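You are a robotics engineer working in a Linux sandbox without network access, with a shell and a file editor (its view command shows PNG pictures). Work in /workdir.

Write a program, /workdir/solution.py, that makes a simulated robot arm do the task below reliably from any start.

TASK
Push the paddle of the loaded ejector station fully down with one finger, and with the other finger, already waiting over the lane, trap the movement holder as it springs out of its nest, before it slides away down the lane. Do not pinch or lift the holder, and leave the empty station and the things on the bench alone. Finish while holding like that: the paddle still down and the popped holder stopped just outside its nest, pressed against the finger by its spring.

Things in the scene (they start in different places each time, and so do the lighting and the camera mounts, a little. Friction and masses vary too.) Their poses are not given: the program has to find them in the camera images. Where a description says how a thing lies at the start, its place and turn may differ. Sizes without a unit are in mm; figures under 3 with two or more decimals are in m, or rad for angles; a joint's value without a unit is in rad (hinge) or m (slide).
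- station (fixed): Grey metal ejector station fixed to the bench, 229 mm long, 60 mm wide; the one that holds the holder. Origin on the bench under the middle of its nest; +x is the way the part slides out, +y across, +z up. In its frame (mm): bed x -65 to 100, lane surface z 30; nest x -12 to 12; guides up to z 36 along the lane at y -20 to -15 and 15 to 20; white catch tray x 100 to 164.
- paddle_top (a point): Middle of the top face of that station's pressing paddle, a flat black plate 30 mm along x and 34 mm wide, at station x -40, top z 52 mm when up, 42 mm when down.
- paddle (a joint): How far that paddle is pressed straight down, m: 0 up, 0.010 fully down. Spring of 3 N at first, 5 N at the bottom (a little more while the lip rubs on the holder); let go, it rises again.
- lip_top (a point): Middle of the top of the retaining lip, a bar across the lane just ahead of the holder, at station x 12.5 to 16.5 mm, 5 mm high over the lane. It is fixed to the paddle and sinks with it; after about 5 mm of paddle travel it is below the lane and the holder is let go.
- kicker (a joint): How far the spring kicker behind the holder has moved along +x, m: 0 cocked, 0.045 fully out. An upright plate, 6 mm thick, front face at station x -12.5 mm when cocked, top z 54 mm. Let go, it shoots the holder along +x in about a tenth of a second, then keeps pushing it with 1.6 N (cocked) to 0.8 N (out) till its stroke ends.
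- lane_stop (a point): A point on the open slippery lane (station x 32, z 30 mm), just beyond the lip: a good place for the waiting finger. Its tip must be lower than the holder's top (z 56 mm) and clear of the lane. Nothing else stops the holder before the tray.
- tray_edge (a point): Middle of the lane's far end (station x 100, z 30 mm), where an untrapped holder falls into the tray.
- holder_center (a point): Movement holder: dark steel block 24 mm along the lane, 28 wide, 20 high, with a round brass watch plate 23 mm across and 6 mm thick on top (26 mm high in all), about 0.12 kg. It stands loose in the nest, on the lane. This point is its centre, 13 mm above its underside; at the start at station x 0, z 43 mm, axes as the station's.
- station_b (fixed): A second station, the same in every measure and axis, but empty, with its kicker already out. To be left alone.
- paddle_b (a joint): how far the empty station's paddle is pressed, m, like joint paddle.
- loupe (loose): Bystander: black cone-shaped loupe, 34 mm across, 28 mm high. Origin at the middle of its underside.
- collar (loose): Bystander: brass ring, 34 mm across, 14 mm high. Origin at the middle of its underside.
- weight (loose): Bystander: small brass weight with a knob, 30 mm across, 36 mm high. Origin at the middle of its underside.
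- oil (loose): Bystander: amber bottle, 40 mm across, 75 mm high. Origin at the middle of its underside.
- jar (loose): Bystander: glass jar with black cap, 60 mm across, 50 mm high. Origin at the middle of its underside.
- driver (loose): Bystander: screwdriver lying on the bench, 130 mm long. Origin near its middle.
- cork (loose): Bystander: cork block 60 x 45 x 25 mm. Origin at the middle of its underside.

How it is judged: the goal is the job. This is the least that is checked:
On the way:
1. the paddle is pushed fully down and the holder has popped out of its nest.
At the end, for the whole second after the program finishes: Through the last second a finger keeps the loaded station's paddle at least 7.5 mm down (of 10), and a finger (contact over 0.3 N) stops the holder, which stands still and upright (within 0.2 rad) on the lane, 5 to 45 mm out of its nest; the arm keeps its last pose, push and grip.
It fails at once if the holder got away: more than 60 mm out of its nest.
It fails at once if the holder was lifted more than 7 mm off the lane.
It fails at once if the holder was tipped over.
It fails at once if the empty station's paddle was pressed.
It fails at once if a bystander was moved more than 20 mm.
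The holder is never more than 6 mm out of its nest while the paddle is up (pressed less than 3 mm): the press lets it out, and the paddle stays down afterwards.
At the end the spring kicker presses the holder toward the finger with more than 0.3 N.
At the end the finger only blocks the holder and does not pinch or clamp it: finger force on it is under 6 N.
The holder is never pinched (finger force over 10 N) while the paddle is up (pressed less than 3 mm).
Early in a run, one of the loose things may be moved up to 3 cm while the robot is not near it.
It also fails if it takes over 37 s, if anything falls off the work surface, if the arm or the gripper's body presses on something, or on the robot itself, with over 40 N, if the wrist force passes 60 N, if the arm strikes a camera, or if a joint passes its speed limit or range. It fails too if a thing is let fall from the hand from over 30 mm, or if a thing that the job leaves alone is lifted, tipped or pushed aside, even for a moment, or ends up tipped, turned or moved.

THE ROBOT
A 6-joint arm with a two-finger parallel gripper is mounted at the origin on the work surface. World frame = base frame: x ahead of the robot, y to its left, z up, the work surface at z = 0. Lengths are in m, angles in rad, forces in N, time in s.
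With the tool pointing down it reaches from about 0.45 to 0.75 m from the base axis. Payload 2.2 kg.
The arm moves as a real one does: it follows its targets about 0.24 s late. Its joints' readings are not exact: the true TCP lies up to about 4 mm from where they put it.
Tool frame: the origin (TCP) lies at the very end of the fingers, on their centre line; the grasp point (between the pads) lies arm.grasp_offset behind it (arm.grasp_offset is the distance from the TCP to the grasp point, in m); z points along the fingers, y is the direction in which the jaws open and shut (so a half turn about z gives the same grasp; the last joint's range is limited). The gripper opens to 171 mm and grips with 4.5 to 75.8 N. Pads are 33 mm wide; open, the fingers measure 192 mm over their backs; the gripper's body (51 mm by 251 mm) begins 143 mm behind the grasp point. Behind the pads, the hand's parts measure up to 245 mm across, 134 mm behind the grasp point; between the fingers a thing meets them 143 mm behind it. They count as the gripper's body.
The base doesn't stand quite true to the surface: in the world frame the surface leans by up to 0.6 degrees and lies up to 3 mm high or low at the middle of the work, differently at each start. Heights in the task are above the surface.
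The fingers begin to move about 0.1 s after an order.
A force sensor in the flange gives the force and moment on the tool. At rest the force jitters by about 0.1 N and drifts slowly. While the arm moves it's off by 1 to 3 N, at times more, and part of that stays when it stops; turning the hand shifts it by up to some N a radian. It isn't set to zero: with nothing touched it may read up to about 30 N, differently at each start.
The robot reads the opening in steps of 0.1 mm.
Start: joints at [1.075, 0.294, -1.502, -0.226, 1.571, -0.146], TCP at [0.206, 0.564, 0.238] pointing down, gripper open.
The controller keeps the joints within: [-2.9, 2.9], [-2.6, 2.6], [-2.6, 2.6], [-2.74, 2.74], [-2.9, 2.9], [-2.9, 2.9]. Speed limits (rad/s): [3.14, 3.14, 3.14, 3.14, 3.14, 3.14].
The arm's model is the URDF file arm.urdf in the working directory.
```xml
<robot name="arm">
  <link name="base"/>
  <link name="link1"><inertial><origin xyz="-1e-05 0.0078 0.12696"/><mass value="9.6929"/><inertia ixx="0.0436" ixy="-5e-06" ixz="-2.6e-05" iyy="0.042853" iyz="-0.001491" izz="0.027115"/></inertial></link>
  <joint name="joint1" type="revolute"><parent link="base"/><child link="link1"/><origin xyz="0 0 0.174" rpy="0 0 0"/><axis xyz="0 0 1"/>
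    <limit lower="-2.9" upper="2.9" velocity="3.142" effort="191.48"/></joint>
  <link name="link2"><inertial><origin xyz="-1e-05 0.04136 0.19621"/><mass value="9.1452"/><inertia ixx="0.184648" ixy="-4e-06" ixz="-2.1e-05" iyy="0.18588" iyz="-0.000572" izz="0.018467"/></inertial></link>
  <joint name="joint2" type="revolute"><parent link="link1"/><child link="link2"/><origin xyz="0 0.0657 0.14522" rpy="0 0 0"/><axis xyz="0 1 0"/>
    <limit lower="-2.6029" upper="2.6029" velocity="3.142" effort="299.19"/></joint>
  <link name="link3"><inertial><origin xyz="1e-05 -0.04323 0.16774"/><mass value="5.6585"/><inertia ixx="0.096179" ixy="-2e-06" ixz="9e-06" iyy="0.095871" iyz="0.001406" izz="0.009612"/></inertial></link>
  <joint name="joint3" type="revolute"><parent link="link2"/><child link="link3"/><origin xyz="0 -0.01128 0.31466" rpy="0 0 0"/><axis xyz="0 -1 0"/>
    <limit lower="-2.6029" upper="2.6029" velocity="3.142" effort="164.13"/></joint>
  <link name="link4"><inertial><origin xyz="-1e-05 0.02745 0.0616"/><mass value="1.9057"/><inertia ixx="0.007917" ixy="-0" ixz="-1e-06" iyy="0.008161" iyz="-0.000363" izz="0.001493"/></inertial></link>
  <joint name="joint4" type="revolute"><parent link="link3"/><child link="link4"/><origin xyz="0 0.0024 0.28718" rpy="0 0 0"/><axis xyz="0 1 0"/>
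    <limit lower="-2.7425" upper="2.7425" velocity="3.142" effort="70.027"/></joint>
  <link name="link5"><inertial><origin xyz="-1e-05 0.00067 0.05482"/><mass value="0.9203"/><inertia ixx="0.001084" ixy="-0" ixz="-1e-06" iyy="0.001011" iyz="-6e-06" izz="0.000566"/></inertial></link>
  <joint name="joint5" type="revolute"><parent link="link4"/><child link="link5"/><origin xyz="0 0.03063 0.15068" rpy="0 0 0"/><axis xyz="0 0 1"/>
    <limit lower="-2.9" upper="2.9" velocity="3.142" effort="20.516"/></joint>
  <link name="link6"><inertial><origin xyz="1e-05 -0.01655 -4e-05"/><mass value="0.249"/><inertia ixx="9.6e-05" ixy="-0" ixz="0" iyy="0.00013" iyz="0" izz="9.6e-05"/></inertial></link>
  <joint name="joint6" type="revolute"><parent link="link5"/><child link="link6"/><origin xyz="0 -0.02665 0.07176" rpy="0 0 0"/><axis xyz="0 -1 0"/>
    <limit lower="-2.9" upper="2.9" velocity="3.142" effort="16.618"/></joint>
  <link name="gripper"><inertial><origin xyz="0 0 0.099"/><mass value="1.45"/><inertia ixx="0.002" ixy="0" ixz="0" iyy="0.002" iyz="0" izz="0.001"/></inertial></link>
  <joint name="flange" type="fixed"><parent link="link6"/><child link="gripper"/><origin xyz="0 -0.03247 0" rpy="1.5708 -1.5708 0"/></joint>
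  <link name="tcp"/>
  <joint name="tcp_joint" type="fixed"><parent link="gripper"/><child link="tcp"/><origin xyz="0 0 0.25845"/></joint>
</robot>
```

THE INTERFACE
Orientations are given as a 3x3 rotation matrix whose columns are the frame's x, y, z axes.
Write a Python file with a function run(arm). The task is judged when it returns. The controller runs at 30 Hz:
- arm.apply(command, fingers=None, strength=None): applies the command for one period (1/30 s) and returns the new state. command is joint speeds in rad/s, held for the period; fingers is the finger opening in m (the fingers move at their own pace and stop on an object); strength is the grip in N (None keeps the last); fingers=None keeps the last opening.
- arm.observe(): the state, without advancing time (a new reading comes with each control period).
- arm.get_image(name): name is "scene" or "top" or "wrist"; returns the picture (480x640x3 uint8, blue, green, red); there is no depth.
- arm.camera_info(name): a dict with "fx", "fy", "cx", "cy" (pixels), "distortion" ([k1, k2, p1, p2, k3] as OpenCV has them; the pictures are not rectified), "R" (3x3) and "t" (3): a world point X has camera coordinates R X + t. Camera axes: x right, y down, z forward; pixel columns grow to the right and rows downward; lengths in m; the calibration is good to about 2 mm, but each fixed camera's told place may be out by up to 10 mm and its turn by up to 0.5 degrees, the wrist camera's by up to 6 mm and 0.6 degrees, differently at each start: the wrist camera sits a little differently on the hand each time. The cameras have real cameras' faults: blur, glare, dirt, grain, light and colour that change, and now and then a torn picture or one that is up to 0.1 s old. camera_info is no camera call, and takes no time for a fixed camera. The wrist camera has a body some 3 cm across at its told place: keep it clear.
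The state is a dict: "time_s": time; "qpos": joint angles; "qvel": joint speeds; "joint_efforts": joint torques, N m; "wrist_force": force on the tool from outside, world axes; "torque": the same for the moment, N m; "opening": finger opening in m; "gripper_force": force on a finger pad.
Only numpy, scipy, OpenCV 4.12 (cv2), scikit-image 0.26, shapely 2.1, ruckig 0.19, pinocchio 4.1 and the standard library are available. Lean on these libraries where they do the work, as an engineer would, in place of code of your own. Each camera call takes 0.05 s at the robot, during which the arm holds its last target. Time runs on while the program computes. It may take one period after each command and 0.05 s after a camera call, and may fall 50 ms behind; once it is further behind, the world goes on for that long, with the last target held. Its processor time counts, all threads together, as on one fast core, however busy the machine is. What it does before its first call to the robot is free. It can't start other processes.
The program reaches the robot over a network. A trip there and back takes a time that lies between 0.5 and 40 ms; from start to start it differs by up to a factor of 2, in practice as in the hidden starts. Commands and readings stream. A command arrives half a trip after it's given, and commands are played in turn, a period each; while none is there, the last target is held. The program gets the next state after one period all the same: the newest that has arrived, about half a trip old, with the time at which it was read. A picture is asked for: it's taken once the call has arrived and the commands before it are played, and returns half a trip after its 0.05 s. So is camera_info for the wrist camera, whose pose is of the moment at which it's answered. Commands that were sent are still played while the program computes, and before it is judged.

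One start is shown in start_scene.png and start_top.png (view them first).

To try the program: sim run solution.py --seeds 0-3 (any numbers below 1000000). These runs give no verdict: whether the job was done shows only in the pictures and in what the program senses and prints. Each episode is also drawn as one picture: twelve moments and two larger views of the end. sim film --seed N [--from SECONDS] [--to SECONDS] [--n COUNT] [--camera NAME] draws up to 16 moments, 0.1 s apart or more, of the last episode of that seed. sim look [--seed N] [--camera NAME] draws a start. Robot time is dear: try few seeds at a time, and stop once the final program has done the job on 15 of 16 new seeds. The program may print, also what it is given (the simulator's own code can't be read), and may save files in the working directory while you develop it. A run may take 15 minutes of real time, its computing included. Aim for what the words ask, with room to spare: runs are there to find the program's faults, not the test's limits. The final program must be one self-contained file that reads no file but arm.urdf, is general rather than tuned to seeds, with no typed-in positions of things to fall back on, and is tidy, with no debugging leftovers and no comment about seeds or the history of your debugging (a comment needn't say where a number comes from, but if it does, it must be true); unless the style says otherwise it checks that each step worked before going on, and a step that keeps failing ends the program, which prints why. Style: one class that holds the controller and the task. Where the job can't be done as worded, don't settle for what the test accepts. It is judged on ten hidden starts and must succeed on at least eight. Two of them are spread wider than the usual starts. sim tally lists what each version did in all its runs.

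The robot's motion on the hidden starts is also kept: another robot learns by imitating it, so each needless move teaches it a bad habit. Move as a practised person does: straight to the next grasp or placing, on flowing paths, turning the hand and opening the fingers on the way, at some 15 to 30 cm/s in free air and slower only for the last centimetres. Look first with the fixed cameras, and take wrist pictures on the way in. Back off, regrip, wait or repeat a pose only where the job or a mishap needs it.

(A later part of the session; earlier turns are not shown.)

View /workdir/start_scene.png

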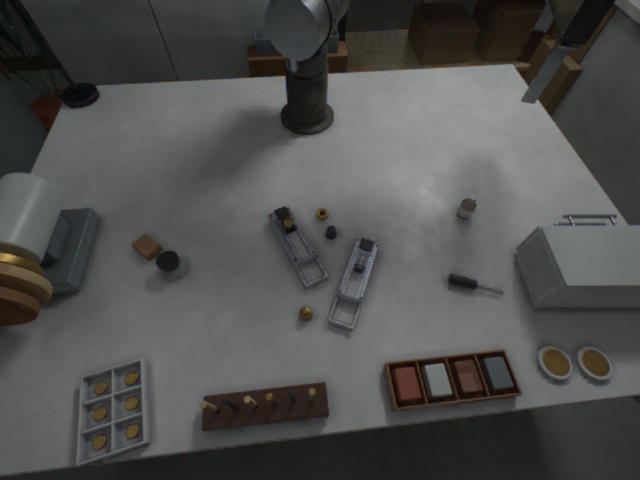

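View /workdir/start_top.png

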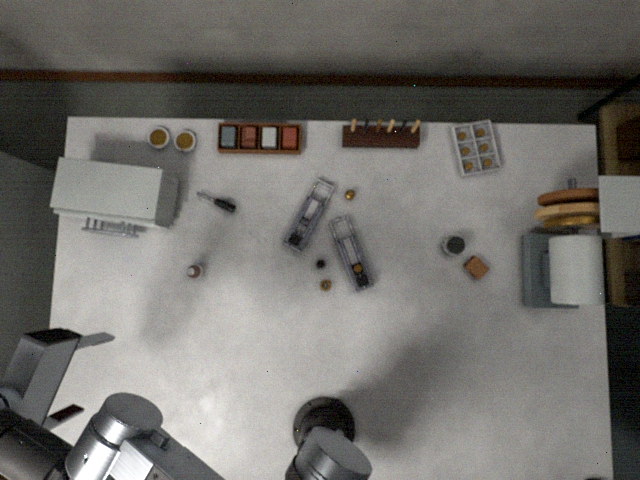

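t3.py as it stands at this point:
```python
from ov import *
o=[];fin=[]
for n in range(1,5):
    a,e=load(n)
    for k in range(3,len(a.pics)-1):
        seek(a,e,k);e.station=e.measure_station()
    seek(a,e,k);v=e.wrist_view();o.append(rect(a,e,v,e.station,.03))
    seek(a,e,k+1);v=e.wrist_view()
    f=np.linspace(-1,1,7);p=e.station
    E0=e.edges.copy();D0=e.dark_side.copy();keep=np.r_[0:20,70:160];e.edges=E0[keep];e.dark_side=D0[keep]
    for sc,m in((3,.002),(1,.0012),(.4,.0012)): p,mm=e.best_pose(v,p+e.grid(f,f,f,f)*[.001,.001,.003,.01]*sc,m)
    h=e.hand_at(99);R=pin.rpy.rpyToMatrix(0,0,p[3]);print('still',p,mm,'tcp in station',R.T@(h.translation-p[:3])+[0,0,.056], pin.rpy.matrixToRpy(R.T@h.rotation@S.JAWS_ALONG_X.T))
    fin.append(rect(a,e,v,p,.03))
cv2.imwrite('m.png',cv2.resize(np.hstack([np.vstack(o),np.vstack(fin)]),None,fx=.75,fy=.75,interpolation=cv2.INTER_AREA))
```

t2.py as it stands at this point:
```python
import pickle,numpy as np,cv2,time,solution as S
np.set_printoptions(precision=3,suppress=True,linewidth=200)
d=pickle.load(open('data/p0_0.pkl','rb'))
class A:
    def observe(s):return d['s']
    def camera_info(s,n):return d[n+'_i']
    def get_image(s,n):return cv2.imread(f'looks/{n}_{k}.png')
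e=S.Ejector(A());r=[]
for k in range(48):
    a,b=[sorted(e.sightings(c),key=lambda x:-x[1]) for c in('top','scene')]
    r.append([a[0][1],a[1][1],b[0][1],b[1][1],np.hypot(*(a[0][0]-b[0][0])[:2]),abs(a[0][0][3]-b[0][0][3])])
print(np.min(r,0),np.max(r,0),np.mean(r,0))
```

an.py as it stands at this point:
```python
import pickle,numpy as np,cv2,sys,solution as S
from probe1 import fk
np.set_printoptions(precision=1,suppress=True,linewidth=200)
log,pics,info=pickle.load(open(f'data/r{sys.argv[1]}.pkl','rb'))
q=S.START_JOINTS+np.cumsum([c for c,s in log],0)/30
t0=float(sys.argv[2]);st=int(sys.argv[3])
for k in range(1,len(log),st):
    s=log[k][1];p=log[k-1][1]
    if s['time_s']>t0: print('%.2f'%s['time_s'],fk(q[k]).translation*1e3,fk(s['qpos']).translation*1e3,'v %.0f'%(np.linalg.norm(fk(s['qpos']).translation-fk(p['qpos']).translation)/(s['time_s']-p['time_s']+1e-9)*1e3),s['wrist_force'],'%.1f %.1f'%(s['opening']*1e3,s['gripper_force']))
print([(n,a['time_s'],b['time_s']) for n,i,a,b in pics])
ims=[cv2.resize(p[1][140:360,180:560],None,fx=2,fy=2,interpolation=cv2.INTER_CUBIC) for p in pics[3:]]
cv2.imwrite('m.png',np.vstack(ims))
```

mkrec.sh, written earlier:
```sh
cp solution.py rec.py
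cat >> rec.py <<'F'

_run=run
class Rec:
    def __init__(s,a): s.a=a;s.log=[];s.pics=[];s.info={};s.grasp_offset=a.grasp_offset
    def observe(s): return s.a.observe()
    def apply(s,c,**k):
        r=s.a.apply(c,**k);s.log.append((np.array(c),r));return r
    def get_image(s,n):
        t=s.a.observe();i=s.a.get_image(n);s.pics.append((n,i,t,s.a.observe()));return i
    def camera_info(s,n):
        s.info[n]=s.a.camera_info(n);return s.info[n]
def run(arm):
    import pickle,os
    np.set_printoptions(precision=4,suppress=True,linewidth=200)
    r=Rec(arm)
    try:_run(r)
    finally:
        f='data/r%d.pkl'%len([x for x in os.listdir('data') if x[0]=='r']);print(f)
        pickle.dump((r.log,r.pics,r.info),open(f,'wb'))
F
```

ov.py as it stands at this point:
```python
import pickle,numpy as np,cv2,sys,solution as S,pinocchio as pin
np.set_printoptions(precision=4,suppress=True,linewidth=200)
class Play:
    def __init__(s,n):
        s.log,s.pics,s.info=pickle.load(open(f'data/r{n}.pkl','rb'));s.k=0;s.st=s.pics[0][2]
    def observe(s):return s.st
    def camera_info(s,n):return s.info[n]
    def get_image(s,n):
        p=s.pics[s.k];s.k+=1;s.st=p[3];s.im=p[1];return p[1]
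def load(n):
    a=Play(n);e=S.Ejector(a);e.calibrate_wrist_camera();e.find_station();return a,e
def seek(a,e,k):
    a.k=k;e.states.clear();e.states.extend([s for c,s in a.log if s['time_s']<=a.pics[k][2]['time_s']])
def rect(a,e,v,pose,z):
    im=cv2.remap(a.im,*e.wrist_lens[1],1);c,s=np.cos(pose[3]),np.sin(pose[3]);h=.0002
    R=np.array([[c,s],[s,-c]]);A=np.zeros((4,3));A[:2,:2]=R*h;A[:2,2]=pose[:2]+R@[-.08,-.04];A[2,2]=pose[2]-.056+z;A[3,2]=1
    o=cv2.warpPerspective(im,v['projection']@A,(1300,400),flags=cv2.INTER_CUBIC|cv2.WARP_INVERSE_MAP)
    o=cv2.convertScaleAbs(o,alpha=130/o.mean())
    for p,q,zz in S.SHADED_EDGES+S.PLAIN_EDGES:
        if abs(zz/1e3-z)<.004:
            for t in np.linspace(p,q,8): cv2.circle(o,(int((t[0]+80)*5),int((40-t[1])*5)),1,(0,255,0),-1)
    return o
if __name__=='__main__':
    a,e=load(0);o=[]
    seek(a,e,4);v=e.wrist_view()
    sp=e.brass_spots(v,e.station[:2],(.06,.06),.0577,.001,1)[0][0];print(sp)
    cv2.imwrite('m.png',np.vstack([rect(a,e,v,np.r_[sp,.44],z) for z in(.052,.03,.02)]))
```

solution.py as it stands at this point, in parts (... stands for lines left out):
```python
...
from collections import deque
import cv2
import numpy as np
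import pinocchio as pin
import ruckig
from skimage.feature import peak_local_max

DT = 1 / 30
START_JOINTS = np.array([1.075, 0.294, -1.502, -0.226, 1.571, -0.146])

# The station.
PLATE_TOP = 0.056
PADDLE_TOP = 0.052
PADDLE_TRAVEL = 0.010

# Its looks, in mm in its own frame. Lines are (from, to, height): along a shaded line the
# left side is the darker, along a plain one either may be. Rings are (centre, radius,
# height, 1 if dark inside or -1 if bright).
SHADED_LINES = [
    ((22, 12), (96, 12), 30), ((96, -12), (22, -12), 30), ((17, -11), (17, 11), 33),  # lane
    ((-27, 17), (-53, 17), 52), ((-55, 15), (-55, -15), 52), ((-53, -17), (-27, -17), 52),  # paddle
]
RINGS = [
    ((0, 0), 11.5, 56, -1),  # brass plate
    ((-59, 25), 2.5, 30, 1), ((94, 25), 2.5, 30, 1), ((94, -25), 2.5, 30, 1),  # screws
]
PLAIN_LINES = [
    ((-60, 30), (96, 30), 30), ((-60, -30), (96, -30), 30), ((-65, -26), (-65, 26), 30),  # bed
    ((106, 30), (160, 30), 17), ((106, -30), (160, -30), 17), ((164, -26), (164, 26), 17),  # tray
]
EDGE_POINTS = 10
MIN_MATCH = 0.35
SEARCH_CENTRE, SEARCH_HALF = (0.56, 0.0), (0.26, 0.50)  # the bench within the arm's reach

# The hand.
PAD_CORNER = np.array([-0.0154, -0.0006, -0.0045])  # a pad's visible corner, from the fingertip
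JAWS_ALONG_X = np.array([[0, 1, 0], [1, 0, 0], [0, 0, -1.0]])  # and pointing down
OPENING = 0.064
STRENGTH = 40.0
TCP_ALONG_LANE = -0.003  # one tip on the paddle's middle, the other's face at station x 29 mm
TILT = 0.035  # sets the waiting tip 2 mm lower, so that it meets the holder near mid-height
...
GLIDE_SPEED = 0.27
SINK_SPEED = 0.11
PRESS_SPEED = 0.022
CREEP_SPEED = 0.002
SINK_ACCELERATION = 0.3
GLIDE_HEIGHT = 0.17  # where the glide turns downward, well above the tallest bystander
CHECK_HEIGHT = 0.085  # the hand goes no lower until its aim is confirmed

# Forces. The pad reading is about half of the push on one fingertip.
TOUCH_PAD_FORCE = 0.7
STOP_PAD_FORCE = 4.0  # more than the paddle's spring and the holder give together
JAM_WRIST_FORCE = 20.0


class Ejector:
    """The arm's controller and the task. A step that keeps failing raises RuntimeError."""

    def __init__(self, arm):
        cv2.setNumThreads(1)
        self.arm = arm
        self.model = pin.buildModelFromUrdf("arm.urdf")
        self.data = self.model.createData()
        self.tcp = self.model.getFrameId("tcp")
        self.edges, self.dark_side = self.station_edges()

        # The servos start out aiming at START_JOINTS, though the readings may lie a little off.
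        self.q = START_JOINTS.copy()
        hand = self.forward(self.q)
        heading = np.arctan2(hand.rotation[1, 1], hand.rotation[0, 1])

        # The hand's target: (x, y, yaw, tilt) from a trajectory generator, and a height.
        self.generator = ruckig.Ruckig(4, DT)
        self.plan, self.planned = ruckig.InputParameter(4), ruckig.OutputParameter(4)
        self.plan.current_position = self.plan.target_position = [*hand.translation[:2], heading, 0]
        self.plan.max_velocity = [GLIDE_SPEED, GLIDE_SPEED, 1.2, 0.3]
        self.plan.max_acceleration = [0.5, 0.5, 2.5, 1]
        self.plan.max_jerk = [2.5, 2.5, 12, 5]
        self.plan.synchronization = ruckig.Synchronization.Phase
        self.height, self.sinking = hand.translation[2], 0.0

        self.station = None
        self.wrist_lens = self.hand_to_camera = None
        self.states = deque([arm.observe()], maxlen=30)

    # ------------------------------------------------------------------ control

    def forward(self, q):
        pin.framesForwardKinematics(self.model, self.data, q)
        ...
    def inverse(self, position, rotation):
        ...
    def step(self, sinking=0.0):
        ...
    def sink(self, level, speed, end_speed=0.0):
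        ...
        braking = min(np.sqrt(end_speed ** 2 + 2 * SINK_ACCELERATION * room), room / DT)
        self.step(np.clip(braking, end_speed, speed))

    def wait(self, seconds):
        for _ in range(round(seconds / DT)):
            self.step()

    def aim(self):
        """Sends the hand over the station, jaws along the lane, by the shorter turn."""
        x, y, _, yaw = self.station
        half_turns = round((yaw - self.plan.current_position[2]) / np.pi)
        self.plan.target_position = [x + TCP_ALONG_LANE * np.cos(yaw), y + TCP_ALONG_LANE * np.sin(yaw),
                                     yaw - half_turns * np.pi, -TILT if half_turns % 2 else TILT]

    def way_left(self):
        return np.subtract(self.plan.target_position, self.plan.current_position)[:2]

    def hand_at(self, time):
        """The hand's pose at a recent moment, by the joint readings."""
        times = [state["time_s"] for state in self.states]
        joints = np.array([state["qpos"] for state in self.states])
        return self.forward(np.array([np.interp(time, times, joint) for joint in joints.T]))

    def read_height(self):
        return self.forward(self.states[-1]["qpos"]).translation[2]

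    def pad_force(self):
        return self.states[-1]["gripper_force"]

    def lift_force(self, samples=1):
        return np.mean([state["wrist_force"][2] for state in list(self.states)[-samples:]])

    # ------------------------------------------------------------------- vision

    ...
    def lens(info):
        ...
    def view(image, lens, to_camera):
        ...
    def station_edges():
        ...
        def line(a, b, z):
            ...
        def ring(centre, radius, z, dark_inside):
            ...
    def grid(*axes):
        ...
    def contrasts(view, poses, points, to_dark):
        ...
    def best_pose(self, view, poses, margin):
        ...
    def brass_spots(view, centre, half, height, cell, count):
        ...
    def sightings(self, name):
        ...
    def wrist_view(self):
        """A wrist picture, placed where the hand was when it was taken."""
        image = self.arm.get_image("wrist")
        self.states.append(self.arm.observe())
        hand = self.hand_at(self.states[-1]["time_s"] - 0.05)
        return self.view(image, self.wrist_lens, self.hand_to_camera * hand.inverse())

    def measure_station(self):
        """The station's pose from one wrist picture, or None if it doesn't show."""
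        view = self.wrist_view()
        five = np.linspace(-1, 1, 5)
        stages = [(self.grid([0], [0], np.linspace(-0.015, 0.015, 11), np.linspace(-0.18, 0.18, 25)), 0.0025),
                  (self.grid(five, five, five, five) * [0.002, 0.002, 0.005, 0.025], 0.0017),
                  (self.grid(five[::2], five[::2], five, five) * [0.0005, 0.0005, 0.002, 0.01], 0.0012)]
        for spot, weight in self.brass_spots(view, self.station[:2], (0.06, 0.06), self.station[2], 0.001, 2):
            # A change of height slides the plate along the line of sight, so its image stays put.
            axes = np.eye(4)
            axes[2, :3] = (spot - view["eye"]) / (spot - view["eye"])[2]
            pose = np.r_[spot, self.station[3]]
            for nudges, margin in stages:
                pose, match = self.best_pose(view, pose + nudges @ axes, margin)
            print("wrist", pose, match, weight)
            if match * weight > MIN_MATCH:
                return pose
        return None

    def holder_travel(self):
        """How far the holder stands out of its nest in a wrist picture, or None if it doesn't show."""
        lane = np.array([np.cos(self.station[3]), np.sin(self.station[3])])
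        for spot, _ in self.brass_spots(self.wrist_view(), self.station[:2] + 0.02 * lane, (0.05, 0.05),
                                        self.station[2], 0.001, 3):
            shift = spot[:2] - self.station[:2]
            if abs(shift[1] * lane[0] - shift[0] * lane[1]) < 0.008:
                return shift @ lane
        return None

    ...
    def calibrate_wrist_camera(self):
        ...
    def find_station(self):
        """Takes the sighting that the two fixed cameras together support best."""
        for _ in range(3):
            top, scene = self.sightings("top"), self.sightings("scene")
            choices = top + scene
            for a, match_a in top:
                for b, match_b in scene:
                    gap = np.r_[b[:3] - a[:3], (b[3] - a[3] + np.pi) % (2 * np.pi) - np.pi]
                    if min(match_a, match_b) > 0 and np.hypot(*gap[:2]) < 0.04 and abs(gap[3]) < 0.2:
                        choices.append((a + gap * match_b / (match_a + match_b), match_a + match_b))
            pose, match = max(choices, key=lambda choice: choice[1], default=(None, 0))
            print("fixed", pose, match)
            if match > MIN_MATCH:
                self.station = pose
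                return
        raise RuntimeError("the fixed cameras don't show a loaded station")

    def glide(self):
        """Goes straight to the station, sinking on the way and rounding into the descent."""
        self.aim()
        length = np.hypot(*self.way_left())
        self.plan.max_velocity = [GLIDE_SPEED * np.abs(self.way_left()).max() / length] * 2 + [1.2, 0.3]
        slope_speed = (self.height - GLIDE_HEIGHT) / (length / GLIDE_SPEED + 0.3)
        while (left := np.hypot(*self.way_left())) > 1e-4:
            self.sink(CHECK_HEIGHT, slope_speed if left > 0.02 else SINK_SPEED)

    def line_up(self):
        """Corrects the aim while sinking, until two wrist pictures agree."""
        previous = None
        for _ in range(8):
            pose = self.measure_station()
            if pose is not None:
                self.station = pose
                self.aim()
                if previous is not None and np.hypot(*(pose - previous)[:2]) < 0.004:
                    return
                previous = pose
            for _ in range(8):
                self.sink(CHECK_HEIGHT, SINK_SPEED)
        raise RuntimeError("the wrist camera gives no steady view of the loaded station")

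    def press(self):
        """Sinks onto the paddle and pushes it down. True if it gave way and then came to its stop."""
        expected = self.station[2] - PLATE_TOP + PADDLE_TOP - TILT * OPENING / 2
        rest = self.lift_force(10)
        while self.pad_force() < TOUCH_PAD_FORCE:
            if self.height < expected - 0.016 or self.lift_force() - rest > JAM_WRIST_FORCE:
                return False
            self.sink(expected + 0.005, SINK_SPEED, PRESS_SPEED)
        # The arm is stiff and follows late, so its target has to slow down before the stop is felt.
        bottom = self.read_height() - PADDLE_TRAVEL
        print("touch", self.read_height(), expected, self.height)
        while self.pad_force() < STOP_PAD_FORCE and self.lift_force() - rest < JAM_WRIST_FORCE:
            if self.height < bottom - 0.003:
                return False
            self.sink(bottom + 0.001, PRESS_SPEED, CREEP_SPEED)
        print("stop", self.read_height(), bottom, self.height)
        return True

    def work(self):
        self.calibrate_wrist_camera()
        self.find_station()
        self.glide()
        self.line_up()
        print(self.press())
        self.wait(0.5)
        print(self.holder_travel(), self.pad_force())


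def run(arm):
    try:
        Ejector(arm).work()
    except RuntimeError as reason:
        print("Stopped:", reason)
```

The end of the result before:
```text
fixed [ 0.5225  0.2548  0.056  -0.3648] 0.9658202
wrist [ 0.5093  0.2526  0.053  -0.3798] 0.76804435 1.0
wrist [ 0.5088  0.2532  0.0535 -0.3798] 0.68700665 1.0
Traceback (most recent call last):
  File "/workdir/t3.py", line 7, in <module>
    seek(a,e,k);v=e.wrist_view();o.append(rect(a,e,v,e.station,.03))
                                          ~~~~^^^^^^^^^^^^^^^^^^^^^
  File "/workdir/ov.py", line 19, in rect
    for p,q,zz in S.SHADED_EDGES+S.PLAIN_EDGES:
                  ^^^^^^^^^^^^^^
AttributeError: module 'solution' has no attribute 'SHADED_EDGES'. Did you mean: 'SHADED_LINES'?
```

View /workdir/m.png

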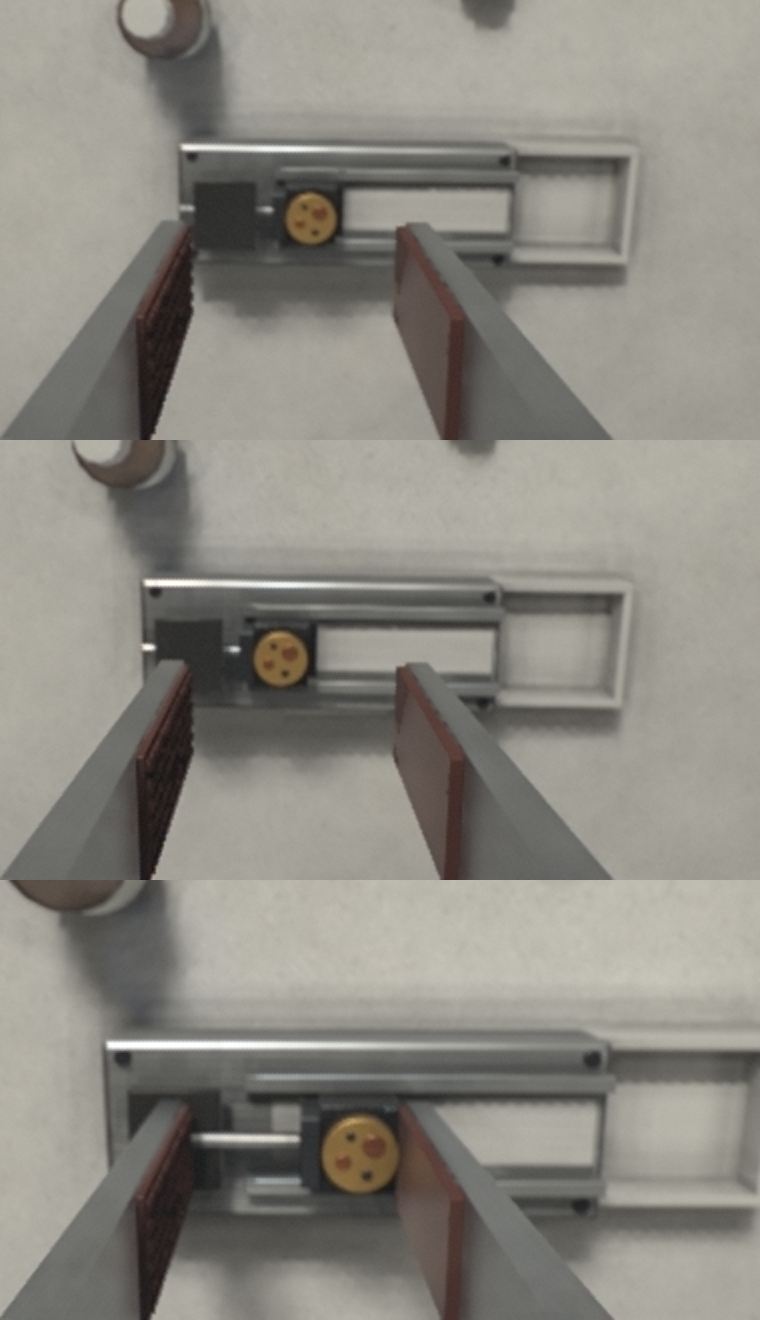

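```bash
cd /workdir; python - <<'E'
s=open('ov.py').read()
a=s.index("    for p,q,zz");b=s.index("    return o")
s=s[:a]+"""    for t in e.station_edges()[0]*1e3:
        if abs(t[2]+56-z*1e3)<4: cv2.circle(o,(int((t[0]+80)*5),int((40-t[1])*5)),2,(0,255,0),-1)
"""+s[b:]
open('ov.py','w').write(s)
E
python t3.py
```

View /workdir/m.png

```text
fixed [ 0.5225  0.2548  0.056  -0.3648] 0.9658202
wrist [ 0.5093  0.2526  0.053  -0.3798] 0.76804435 1.0
wrist [ 0.5088  0.2532  0.0535 -0.3798] 0.68700665 1.0
still [ 0.5099  0.254   0.0603 -0.3785] 0.6799106 tcp in station [-0.0027 -0.0011  0.039 ] [ 0.0006  0.0323 -0.0006]
fixed [ 0.5779 -0.1824  0.056  -0.2628] 1.1971064
wrist [ 0.5781 -0.1842  0.047  -0.2028] 0.74579334 1.0
wrist [ 0.5777 -0.1831  0.0475 -0.2053] 0.750811 1.0
still [ 0.5775 -0.1826  0.0525 -0.2033] 0.66218305 tcp in station [-0.0018 -0.0007  0.0435] [-0.0005  0.0323 -0.0018]
fixed [ 0.5801  0.108   0.056  -0.3801] 1.304495
wrist [ 0.5867  0.1078  0.06   -0.3876] 0.7664764 1.0
wrist [ 0.5875  0.1077  0.057  -0.3876] 0.78092015 1.0
still [ 0.5864  0.1075  0.0614 -0.3776] 0.6626629 tcp in station [-0.0011  0.0004  0.0396] [-0.      0.0326 -0.0098]
fixed [ 0.5544 -0.1052  0.056   0.016 ] 1.225514
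wrist [ 0.5566 -0.1127  0.0455  0.0685] 0.7724045 1.0
wrist [ 0.5527 -0.1032  0.0505  0.061 ] 0.74950695 1.0
wrist [ 0.5532 -0.1043  0.05    0.0685] 0.74120045 1.0
still [ 0.5528 -0.1037  0.0546  0.0685] 0.7122562 tcp in station [-0.0018 -0.0009  0.0406] [-0.0012  0.0327  0.0001]
```

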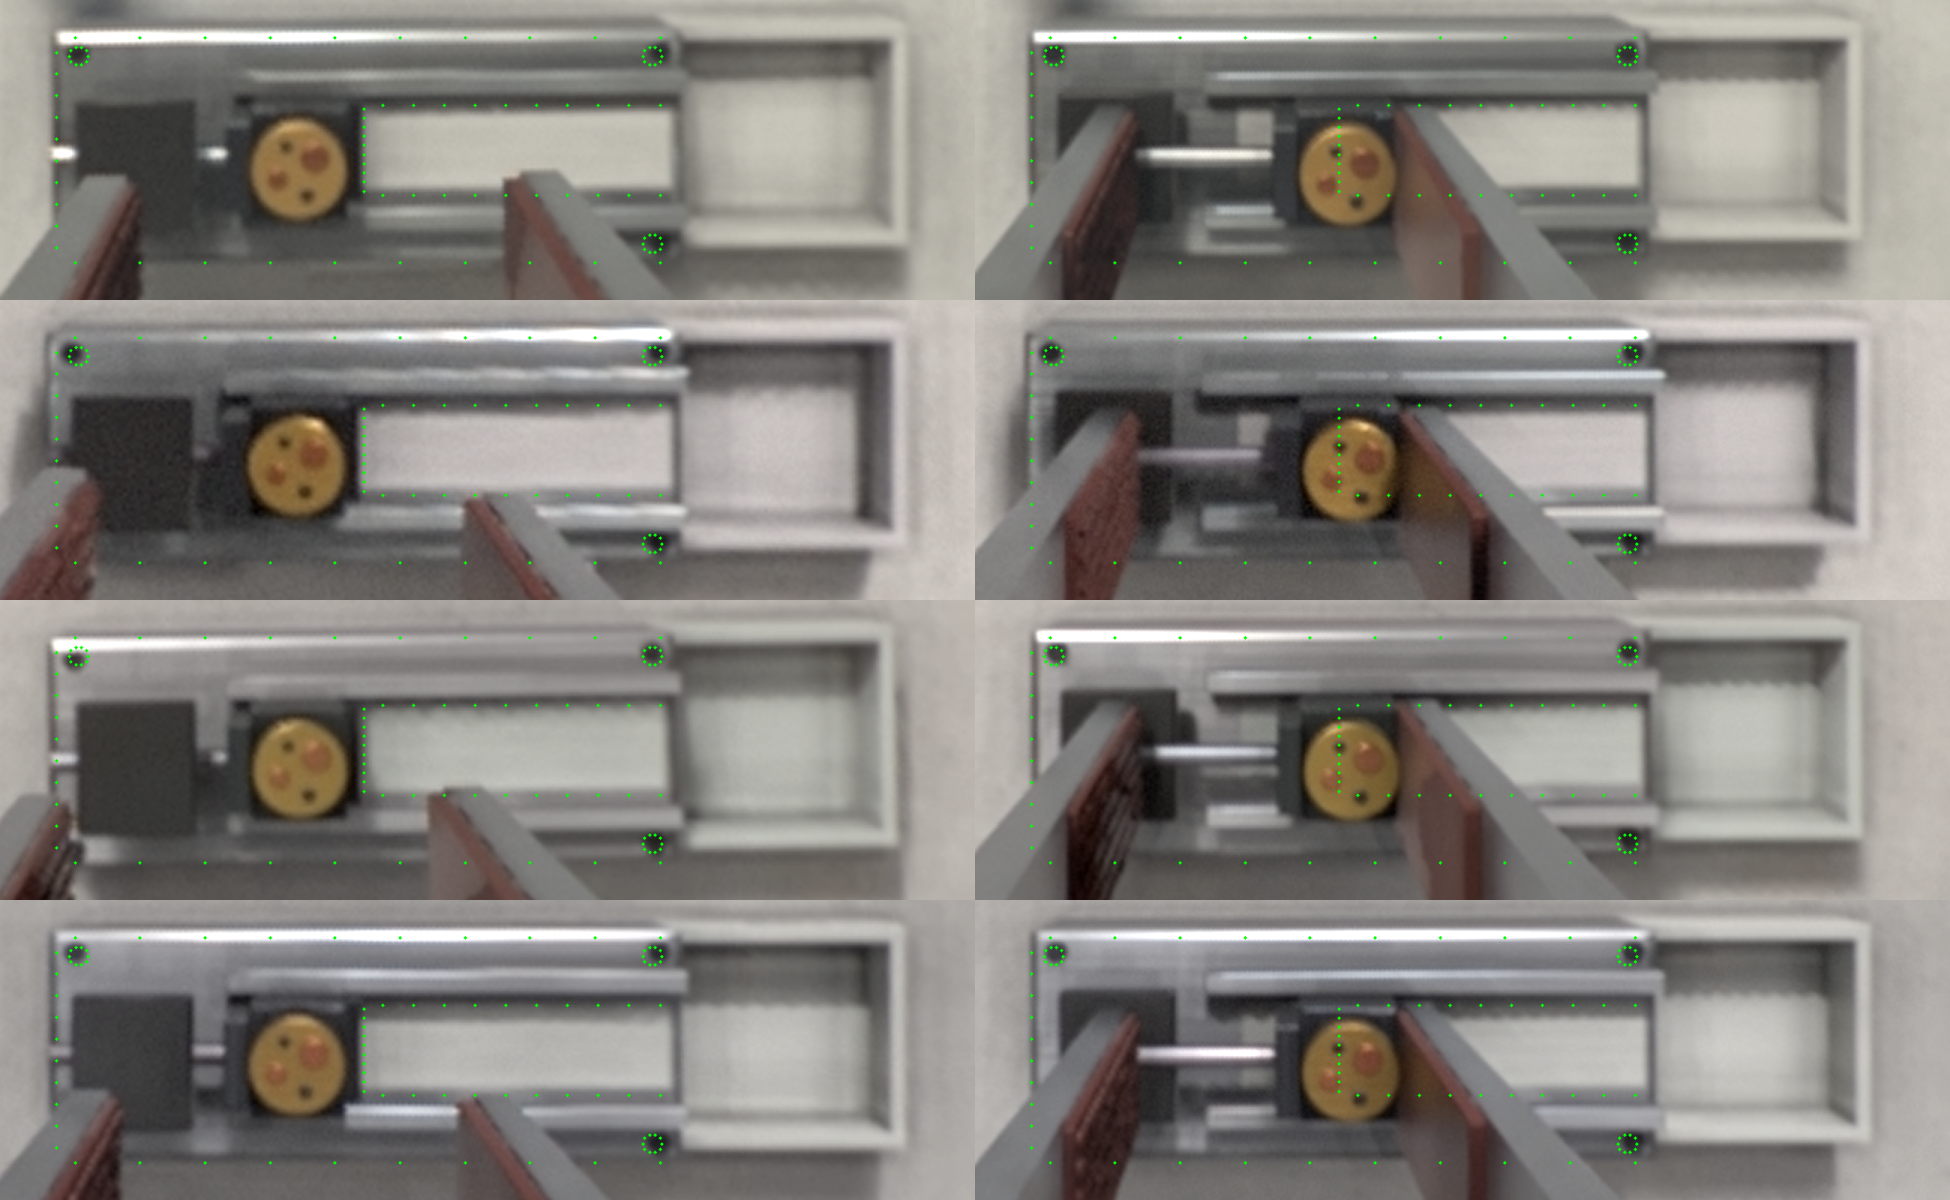

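```bash
cd /workdir; python - <<'E'
s=open('solution.py').read()
def rep(a,b):
    global s
    assert s.count(a)==1,a
    s=s.replace(a,b)
rep("""    ((-59, 25), 2.5, 30, 1), ((94, 25), 2.5, 30, 1), ((94, -25), 2.5, 30, 1),  # screws
""","""    *[((x, y), 2.5, 30, 1) for x in (-59, 94) for y in (-25, 25)],  # screws
""")
rep("MIN_MATCH = 0.35\n","MIN_MATCH = 0.35\nPICTURE_AGE = 0.095  # of a wrist picture, as a rule, when the call returns\n")
rep('["time_s"] - 0.05)','["time_s"] - PICTURE_AGE)')
rep("PADDLE_TRAVEL = 0.010\n","PADDLE_TRAVEL = 0.010\nHOLDER_STILL_HELD = 0.003  # paddle travel up to which it is safe to let go again\n")
rep("JAM_WRIST_FORCE = 20.0","JAM_WRIST_FORCE = 15.0")
rep("        self.station = None\n","        self.station = None\n        self.half_turns = 0  # between the lane's heading and the jaws'\n")
a=s.index("    def aim(self)");b=s.index("    def way_left")
s=s[:a]+'''    def choose_turn(self):
        """Picks the shortest turn that lays the jaws along the lane and leaves the last joint some room."""
        x, y, heading, _ = self.plan.current_position
        swing = np.arctan2(self.station[1], self.station[0]) - np.arctan2(y, x)
        turns = {n: self.station[3] + n * np.pi - heading for n in range(-2, 3)}
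        room = self.model.upperPositionLimit[5] - 0.2
        self.half_turns = min((n for n in turns if abs(self.q[5] + swing - turns[n]) < room),
                              key=lambda n: abs(turns[n]))

    def aim(self):
        """Sends the hand over the station, one finger above the paddle and one above the lane."""
        x, y, _, yaw = self.station
        self.plan.target_position = [x + TCP_ALONG_LANE * np.cos(yaw), y + TCP_ALONG_LANE * np.sin(yaw),
                                     yaw + self.half_turns * np.pi, -TILT if self.half_turns % 2 else TILT]

'''+s[b:]
rep('''    def pad_force(self):
        return self.states[-1]["gripper_force"]
''','''    def pad_force(self, samples=1):
        """The least of the last pad readings, which leaves out the spike of an impact."""
        return min(state["gripper_force"] for state in list(self.states)[-samples:])
''')
rep('            print("wrist", pose, match, weight)\n','')
rep('            print("fixed", pose, match)\n','')
a=s.index("    def glide(self)");b=s.index("def run(arm)")
s=s[:a]+'''    def glide(self):
        """Goes straight to the station, sinking on the way and rounding into the descent."""
        self.choose_turn()
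        self.aim()
        length = np.hypot(*self.way_left())
        axis_speed = GLIDE_SPEED * np.abs(self.way_left()).max() / length
        self.plan.max_velocity = [axis_speed, axis_speed, *self.plan.max_velocity[2:]]
        slope_speed = (self.height - GLIDE_HEIGHT) / (length / GLIDE_SPEED + 0.3)
        while np.hypot(*self.way_left()) > 0.015:
            self.sink(GLIDE_HEIGHT - 0.01, slope_speed)
        while np.hypot(*self.way_left()) > 1e-4:
            self.sink(CHECK_HEIGHT, SINK_SPEED)

    def line_up(self):
        """Corrects the aim while sinking, until two wrist pictures agree."""
        previous = None
        for periods in [3] + [7] * 7:
            for _ in range(periods):
                self.sink(CHECK_HEIGHT, SINK_SPEED)
            pose = self.measure_station()
            if pose is None:
                continue
            self.station = pose
            self.aim()
            if previous is not None and np.hypot(*(pose - previous)[:2]) < 0.004:
                return
            previous = pose
        raise RuntimeError("the wrist camera gives no steady view of the loaded station")

    def press(self):
        """Sinks onto the paddle and pushes until it stops. Returns how far it gave way."""
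        expected = self.station[2] - PLATE_TOP + PADDLE_TOP - TILT * OPENING / 2
        jammed = self.lift_force(10) + JAM_WRIST_FORCE
        while self.pad_force() < TOUCH_PAD_FORCE:
            if self.height < expected - 0.018 or self.lift_force() > jammed:
                return 0.0
            self.sink(expected + 0.006, SINK_SPEED, PRESS_SPEED)
        # The arm is stiff and follows late, so its target slows down before the stop can be felt.
        touch = self.read_height()
        bottom = touch - PADDLE_TRAVEL
        while self.pad_force(2) < STOP_PAD_FORCE and self.lift_force(2) < jammed and self.height > bottom - 0.004:
            self.sink(bottom + 0.0005, PRESS_SPEED, CREEP_SPEED)
        return touch - self.read_height()

    def back_off(self):
        while self.height < CHECK_HEIGHT:
            self.step(-SINK_SPEED)
        self.wait(0.4)

    def check_hold(self, travel):
        """Makes sure that the paddle lies on its stop and the holder against the waiting finger."""
        self.wait(0.3)
        if travel < 0.8 * PADDLE_TRAVEL or self.pad_force(2) < STOP_PAD_FORCE:
            raise RuntimeError(f"the paddle gave {travel * 1000:.1f} mm but is not felt on its end stop")
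        at_finger = TCP_ALONG_LANE + OPENING / 2 - HOLDER_LENGTH / 2
        for _ in range(3):
            out = self.holder_travel()
            if out is not None and abs(out - at_finger) < 0.007:
                print(f"Holding: paddle {travel * 1000:.1f} mm down with about {2 * self.pad_force():.0f} N, "
                      f"holder {out * 1000:.1f} mm out of its nest.")
                return
            self.wait(0.2)
        raise RuntimeError("the paddle is down, but the holder is not seen at the waiting finger")

    def work(self):
        self.calibrate_wrist_camera()
        self.find_station()
        self.glide()
        for _ in range(3):
            self.line_up()
            travel = self.press()
            if travel > HOLDER_STILL_HELD:
                self.check_hold(travel)
                return
            print("The paddle did not give way; backing off.")
            self.back_off()
        raise RuntimeError("the finger keeps missing the paddle")


'''+s[b:]
rep("PLATE_TOP = 0.056\n","HOLDER_LENGTH = 0.024\nPLATE_TOP = 0.056\n")
open('solution.py','w').write(s)
E
cat > t4.py <<'E'
from ov import *
for n in range(0,5):
    a,e=load(n)
    for k in range(3,len(a.pics)-1):
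        seek(a,e,k);e.station=e.measure_station();print(n,e.station)
class F:
    def __init__(s):s.q=S.START_JOINTS.copy();s.t=0;s.Q=[];s.V=[]
    def observe(s):return dict(qpos=s.q,time_s=s.t)
    def apply(s,v,**k):s.q=s.q+v/30;s.t+=1/30;s.Q.append(s.q);s.V.append(v);return s.observe()
res=[]
for x,y in[(.35,-.35),(.4,-.45),(.42,-.33),(.45,0),(.75,0),(.65,-.35),(.65,.35),(.35,.35),(.55,.2)]:
  for yaw in np.arange(-3,3.1,.25):
    f=F();e=S.Ejector(f);e.station=np.array([x,y,.056,yaw])
    try:e.glide()
    except RuntimeError as r:print(x,y,yaw,r);continue
    res.append([*abs(np.array(f.Q)).max(0),abs(np.array(f.V)).max(),f.t,e.height])
print(np.max(res,0),np.min(res,0))
E
python t4.py; python t2.py
```

```text
0 [ 0.5204 -0.2832  0.0565  0.3951]
0 [ 0.5216 -0.2849  0.06    0.4001]
1 [ 0.5046  0.2569  0.057  -0.3804]
1 [ 0.5087  0.2537  0.058  -0.3754]
2 [ 0.5763 -0.1803  0.049  -0.2039]
2 [ 0.5769 -0.1823  0.0515 -0.2089]
3 [ 0.5838  0.1112  0.062  -0.3876]
3 [ 0.5859  0.1086  0.064  -0.3701]
4 [ 0.5541 -0.1086  0.048   0.0718]
4 [ 0.5517 -0.1017  0.062   0.0568]
4 [ 0.5526 -0.1031  0.0525  0.0643]
[1.0751 0.8956 2.4913 0.7164 1.6058 2.69   1.6942 4.5333 0.1561] [1.0751 0.2951 1.5585 0.2984 1.5708 0.1459 0.4954 1.5667 0.1344]
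[0.347 0.143 0.283 0.114 0.002 0.   ] [0.756 0.27  0.757 0.287 0.074 0.209] [0.572 0.202 0.635 0.186 0.031 0.06 ]
```

```bash
cd /workdir; cat > t5.py <<'E'
from ov import *
d=pickle.load(open('data/p1.pkl','rb'))
a,e=load(0);st=e.station.copy()
E0=e.edges.copy();D0=e.dark_side.copy()
def fit(v,p,keep):
    e.edges=E0[keep];e.dark_side=D0[keep];f=np.linspace(-1,1,7)
    for sc,m in((2,.002),(1,.0012),(.4,.0012)): p,mm=e.best_pose(v,p+e.grid(f,f,f,f)*[.001,.001,.003,.01]*sc,m)
    e.edges=E0;e.dark_side=D0;return p
sub=np.r_[0:20,70:170]
for im,i,s in d['pics'][1:]:
    v=e.view(im,e.wrist_lens,e.hand_to_camera*e.forward(s['qpos']).inverse());e.wrist_view=lambda:v
    p=e.measure_station();print(p,fit(v,p,sub))
for age in(.05,.07,.095):
  S.PICTURE_AGE=age;print(age)
  for n in range(0,5):
    a,e=load(n);r=[]
    for k in range(3,len(a.pics)-1):
        seek(a,e,k);e.station=e.measure_station();r.append(e.station)
    seek(a,e,k+1);p=fit(e.wrist_view(),e.station,sub);print(n,*[np.round((x-p)[:3]*1e3,1) for x in r])
E
python t5.py
```

```text
[ 0.524  -0.2868  0.0495  0.4126] [ 0.5242 -0.2861  0.0501  0.404 ]
[ 0.522  -0.2851  0.055   0.3901] [ 0.521  -0.2856  0.0574  0.4015]
[ 0.5234 -0.2859  0.0525  0.4001] [ 0.5237 -0.2858  0.0529  0.4021]
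0.05
0 [ 0.2  0.3 -3.1] [-0.5  0.7 -1.6]
1 [-1.9 -0.4 -4.4] [-2.  -0.1 -5.4]
2 [ 0.2 -1.3 -6. ] [-0.3 -0.3 -6. ]
3 [-0.2 -1.6 -2.6] [-0.7 -0.9 -1.6]
4 [ 7.5 -3.9 12.7] [ 3.4  0.9 -5.8] [1.9 2.4 4.2]
0.07
0 [-0.3  1.  -2.6] [-0.5  0.7  0.4]
1 [-2.9  0.8 -4.4] [-1.3  0.  -3.4]
2 [-0.3  0.  -4.5] [-0.2 -0.2 -3. ]
3 [-1.2  1.5  0. ] [ 0.7  0.1 -2. ]
4 [ 1.5 -6.8 -5.1] [-1.5  1.4  0.9] [-1.   0.3  0.4]
0.095
0 [-2.1  3.  -0.5] [-0.9  1.3  3. ]
1 [-6.1  3.6 -1.6] [-2.   0.3 -0.6]
2 [-1.2  2.2 -3.5] [-0.5  0.1 -1. ]
3 [-3.2  2.   0.4] [-1.1 -0.7  2.4]
4 [-0.1 -4.6 -3.9] [-2.5  2.3 10.1] [-1.5  0.9  0.6]
```

```bash
cd /workdir; python - <<'E'
s=open('solution.py').read()
def rep(a,b):
    global s
    assert s.count(a)==1,a
    s=s.replace(a,b)
rep("PICTURE_AGE = 0.095","PICTURE_AGE = 0.065")
a=s.index("        five = np");b=s.index("    def holder_travel")
s=s[:a]+'''        three, five, nine, many = (np.linspace(-1, 1, n) for n in (3, 5, 9, 21))
        stages = [(self.grid(three, three, nine, many) * [0.0015, 0.0015, 0.014, 0.18], 0.0022),
                  (self.grid(five, five, five, five) * [0.0015, 0.0015, 0.004, 0.02], 0.0012)]
        for spot, weight in self.brass_spots(view, self.station[:2], (0.06, 0.06), PLATE_TOP, 0.001, 2):
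            # A change of height slides the plate along the line of sight, so its image stays put.
            axes = np.eye(4)
            axes[2, :3] = (spot - view["eye"]) / (spot - view["eye"])[2]
            pose = np.r_[spot, self.station[3]]
            for nudges, margin in stages:
                pose, match = self.best_pose(view, pose + nudges @ axes, margin)
            if match * weight > MIN_MATCH:
                # The station's size in the picture and its known height are about equally good guides.
                return pose + axes[2] * (PLATE_TOP - pose[2]) / 2
        return None

'''+s[b:]
open('solution.py','w').write(s)
E
cat > t5.py <<'E'
from ov import *
import time
rng=np.random.default_rng(0);Z=[57.7,58.4,54.7,60.3,54.2]
for n in range(0,5):
    a,e=load(n);st=e.station.copy()
    for k in range(3,len(a.pics)-1):
        r=[];t=time.process_time()
        for j in range(20):
            seek(a,e,k);e.station=st+rng.uniform(-1,1,4)*[.015,.015,0,.07];r.append(e.measure_station())
        r=np.array(r)*1e3-[0,0,Z[n],0];print(n,r.mean(0).round(1),np.ptp(r,axis=0).round(1),(time.process_time()-t)/20)
E
python t5.py
```

```text
0 [ 522.  -285.1   -2.5  400.9] [0.9 0.8 0.2 9.3] 0.0648858551
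0 [ 522.1 -285.4   -1.1  399.8] [ 0.8  0.9  3.8 10.1] 0.05457937794999999
1 [ 507.8  254.4   -2.6 -380.3] [ 1.5  1.7  3.5 10.4] 0.056946883449999985
1 [ 508.9  253.5   -2.4 -378.2] [ 1.2  0.9  3.2 10. ] 0.060416617249999985
2 [ 577.3 -181.7   -2.5 -203.6] [ 1.3  1.7  2.  10.6] 0.040721981299999974
2 [ 577.6 -182.2   -2.3 -206.2] [ 0.9  0.7  1.2 10.7] 0.03977425915000001
3 [ 585.8  108.2   -2.  -386. ] [1.4 0.9 2.  9.2] 0.05560807950000002
3 [ 586.2  108.    -1.2 -373. ] [ 0.9  0.8  1.  15.7] 0.05499380695000004
4 [ 555.9 -110.3   -3.2   69.1] [0.8 0.6 1.  9.9] 0.03976736464999995
4 [ 552.2 -102.5    1.5   60.9] [ 1.1  0.6  5.2 19.5] 0.03813532689999999
4 [ 553.1 -103.4   -0.6   66.2] [ 0.8  1.3  3.  12. ] 0.037250946599999946
```

```bash
cd /workdir; sed -i 's/expected + 0.006/expected + 0.007/' solution.py; sh mkrec.sh; sim run rec.py --seeds 35; python an.py 5 3.3 2;  sim run rec.py --seeds 8; sim run rec.py --seeds 11; sed 's/for n in range(-2, 3)}/for n in (-1, 1)}/' rec.py > flip.py; sim run flip.py --seeds 37
```

```text
seed 35: ran (8.18 s)
  peaks (forces smoothed over 0.04 s; joint_speed as a share of its limit): {'wrist_N': 18.31, 'joint_speed': 0.26}
  printed:
    Holding: paddle 9.6 mm down with about 16 N, holder 18.3 mm out of its nest.
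    data/r5.pkl
seed 35 drawn, picture: /workdir/pics/film_9_35.png
1 run
3.36 [ 381.3 -181.7  179.1] [ 366.7 -118.6  184.7] v 269 [-8.1  2.6 -2.3] 64.1 0.0
3.42 [ 385.4 -199.2  177.8] [ 370.7 -136.   183.5] v 270 [-7.1  2.3 -1.8] 64.1 0.0
3.49 [ 389.5 -216.7  176.6] [ 374.8 -153.5  182.3] v 269 [-7.5  2.  -1. ] 64.1 0.0
3.56 [ 393.7 -234.2  175.3] [ 378.8 -171.   181. ] v 270 [-6.3  1.1 -1. ] 64.1 0.0
3.62 [ 397.7 -251.4  174.1] [ 382.9 -188.4  179.8] v 270 [-6.2 -0.3 -2.2] 64.1 0.0
3.69 [ 401.5 -267.4  172.8] [ 387.  -205.9  178.5] v 269 [-6.2  1.5 -1.7] 64.1 0.0
3.76 [ 404.8 -281.6  171.6] [ 391.  -223.2  177.2] v 267 [-7.   1.8 -1.2] 64.1 0.0
3.83 [ 407.7 -293.7  170.3] [ 394.9 -240.2  175.8] v 259 [-5.8  2.6 -1.1] 64.1 0.0
3.89 [ 410.  -303.5  169.1] [ 398.5 -256.2  174.4] v 242 [-6.3  1.1 -2.2] 64.1 0.0
3.96 [ 411.8 -311.   167.5] [ 401.7 -270.7  172.9] v 218 [-6.3  0.6 -1.2] 64.1 0.0
4.03 [ 413.  -316.4  164.6] [ 404.5 -283.4  171.3] v 190 [-4.7  2.4 -1. ] 64.1 0.0
4.09 [ 413.8 -319.6  160.3] [ 406.9 -294.3  169.8] v 161 [-5.8  2.5 -1.8] 64.1 0.0
4.16 [ 414.1 -320.9  154.7] [ 409.  -303.1  167.9] v 132 [-7.2  2.2 -1.5] 64.1 0.0
4.22 [ 414.2 -321.3  147.8] [ 410.6 -309.8  165.2] v 105 [-7.4  1.  -0.8] 64.1 0.0
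4.29 [ 414.2 -321.3  140.5] [ 411.8 -314.4  161.3] v 90 [-8.   1.8 -1.1] 64.1 0.0
4.41 [ 414.2 -321.2  133.2] [ 413.5 -319.   152.2] v 89 [-6.7  0.8 -0.8] 64.1 0.0
4.47 [ 414.2 -320.3  125.8] [ 413.4 -319.6  146.3] v 87 [-7.2  1.9 -1.7] 64.1 0.0
4.54 [ 414.3 -318.2  118.5] [ 413.9 -320.2  141.2] v 76 [-6.5  2.3 -1.3] 64.1 0.0
4.67 [ 414.3 -315.4  111.2] [ 414.1 -320.3  129.8] v 96 [-7.6  1.7 -0.7] 64.1 0.0
4.73 [ 414.4 -312.5  103.8] [ 413.4 -318.6  122.9] v 106 [-7.1  2.2 -2.6] 64.1 0.0
4.80 [ 414.4 -310.4   96.5] [ 413.5 -317.4  117.9] v 70 [-7.5  1.  -1.2] 64.1 0.0
4.87 [ 414.5 -309.7   89.2] [ 414.3 -316.3  113.1] v 79 [-6.7  1.8 -1. ] 64.1 0.0
4.93 [ 414.5 -310.    81.8] [ 414.4 -314.4  106.9] v 102 [-6.2  2.5 -0.1] 64.1 0.0
5.00 [ 414.6 -310.5   74.5] [ 414.4 -312.6  100. ] v 108 [-6.1  2.8 -2. ] 64.1 0.0
5.07 [ 414.6 -310.7   68. ] [ 414.4 -311.6   92.8] v 107 [-6.4  2.2 -1.1] 64.1 0.0
5.13 [ 414.6 -310.7   63. ] [ 414.5 -311.4   85.7] v 107 [-7.6  2.  -1.3] 64.1 0.0
5.20 [ 414.6 -310.7   59.4] [ 414.4 -311.2   78.6] v 106 [-6.   2.3 -1.1] 64.1 0.0
5.27 [ 414.6 -310.7   57.4] [ 414.2 -311.    72. ] v 95 [-6.6  2.2 -1.5] 64.1 0.0
5.33 [ 414.6 -310.7   55.9] [ 414.1 -310.9   66.5] v 78 [-7.   2.  -1.7] 64.1 0.0
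5.40 [ 414.6 -310.7   54.5] [ 414.  -310.8   62.4] v 56 [-7.   1.4 -2.2] 64.1 0.0
5.47 [ 414.6 -310.7   53. ] [ 414.2 -310.8   59.7] v 36 [-6.5  1.7 -1. ] 64.1 0.0
5.53 [ 414.6 -310.7   51.5] [ 414.5 -311.    57.8] v 27 [-6.8  2.2 -1.3] 64.1 0.0
5.60 [ 414.6 -310.7   50.1] [ 414.6 -311.1   56.1] v 25 [-6.7  1.5 -0.7] 64.1 0.0
5.67 [ 414.6 -310.7   48.6] [ 414.7 -311.    54.4] v 26 [-6.2  2.2 -0.4] 64.1 0.0
5.73 [ 414.6 -310.7   47.1] [ 414.6 -310.9   52.7] v 26 [-7.2  2.  -0.5] 64.1 0.0
5.80 [ 414.6 -310.7   45.7] [ 414.6 -311.    51.1] v 22 [-7.4  3.5  1.8] 64.1 1.4
5.87 [ 414.6 -310.7   44.2] [ 414.6 -311.    49.6] v 24 [-7.8  3.   1.4] 64.1 1.5
5.93 [ 414.6 -310.7   42.7] [ 414.6 -311.    48.1] v 22 [-8.   3.3  2.2] 64.1 1.7
6.00 [ 414.6 -310.7   41.6] [ 414.6 -310.9   46.6] v 23 [-7.5  3.5  2.1] 64.1 1.8
6.07 [ 414.6 -310.7   41.5] [ 414.6 -310.9   45. ] v 23 [-7.7  3.5  2.3] 64.1 1.9
6.13 [ 414.6 -310.7   41.3] [ 415.5 -310.4   44. ] v 18 [-6.7  4.6  3.8] 64.1 2.7
6.20 [ 414.6 -310.7   41.2] [ 415.5 -310.5   42.9] v 13 [-6.2  3.8  3.4] 64.1 2.8
6.27 [ 414.6 -310.7   41.1] [ 415.5 -310.5   42.4] v 8 [-6.1  4.   4.1] 64.1 2.8
6.33 [ 414.6 -310.7   40.9] [ 415.5 -310.5   42. ] v 5 [-5.9  4.2  4.5] 64.1 2.8
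6.40 [ 414.6 -310.7   40.8] [ 415.5 -310.5   41.7] v 4 [-6.1  4.3  4.3] 64.1 2.9
6.47 [ 414.6 -310.7   40.7] [ 415.5 -310.5   41.5] v 3 [-6.3  4.7  5.3] 64.1 3.2
6.53 [ 414.6 -310.7   40.5] [ 415.5 -310.5   41.5] v 1 [-7.6  6.4  8.6] 64.1 4.7
6.60 [ 414.6 -310.7   40.5] [ 415.5 -310.6   41.4] v 1 [-8.3  7.6 10.5] 64.1 5.8
6.67 [ 414.6 -310.7   40.5] [ 415.5 -310.6   41.4] v 1 [-8.9  8.7 12.3] 64.1 6.7
6.73 [ 414.6 -310.7   40.5] [ 415.5 -310.6   41.4] v 1 [-9.7  9.4 13.5] 64.1 7.3
6.80 [ 414.6 -310.7   40.5] [ 415.5 -310.6   41.4] v 0 [-10.2   9.9  14. ] 64.1 7.6
[('wrist', 0.0, 0.0583), ('top', 0.0583, 0.1083), ('scene', 0.1083, 0.1583), ('wrist', 4.2917, 4.3417), ('wrist', 4.575, 4.6333), ('wrist', 6.8333, 6.8833)]
seed 8: ran (5.99 s)
  peaks (forces smoothed over 0.04 s; joint_speed as a share of its limit): {'wrist_N': 18.12, 'joint_speed': 0.32}
  printed:
    Holding: paddle 9.6 mm down with about 16 N, holder 19.0 mm out of its nest.
    data/r6.pkl
seed 8 drawn, picture: /workdir/pics/film_10_8.png
1 run
seed 11: ran (6.42 s)
  peaks (forces smoothed over 0.04 s; joint_speed as a share of its limit): {'wrist_N': 18.51, 'joint_speed': 0.16}
  printed:
    Holding: paddle 9.8 mm down with about 16 N, holder 17.3 mm out of its nest.
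    data/r7.pkl
seed 11 drawn, picture: /workdir/pics/film_11_11.png
1 run
seed 37: ran (8.25 s)
  peaks (forces smoothed over 0.04 s; joint_speed as a share of its limit): {'wrist_N': 14.76, 'joint_speed': 0.22}
  printed:
    Holding: paddle 9.5 mm down with about 13 N, holder 17.9 mm out of its nest.
    data/r8.pkl
seed 37 drawn, picture: /workdir/pics/film_12_37.png
1 run
```

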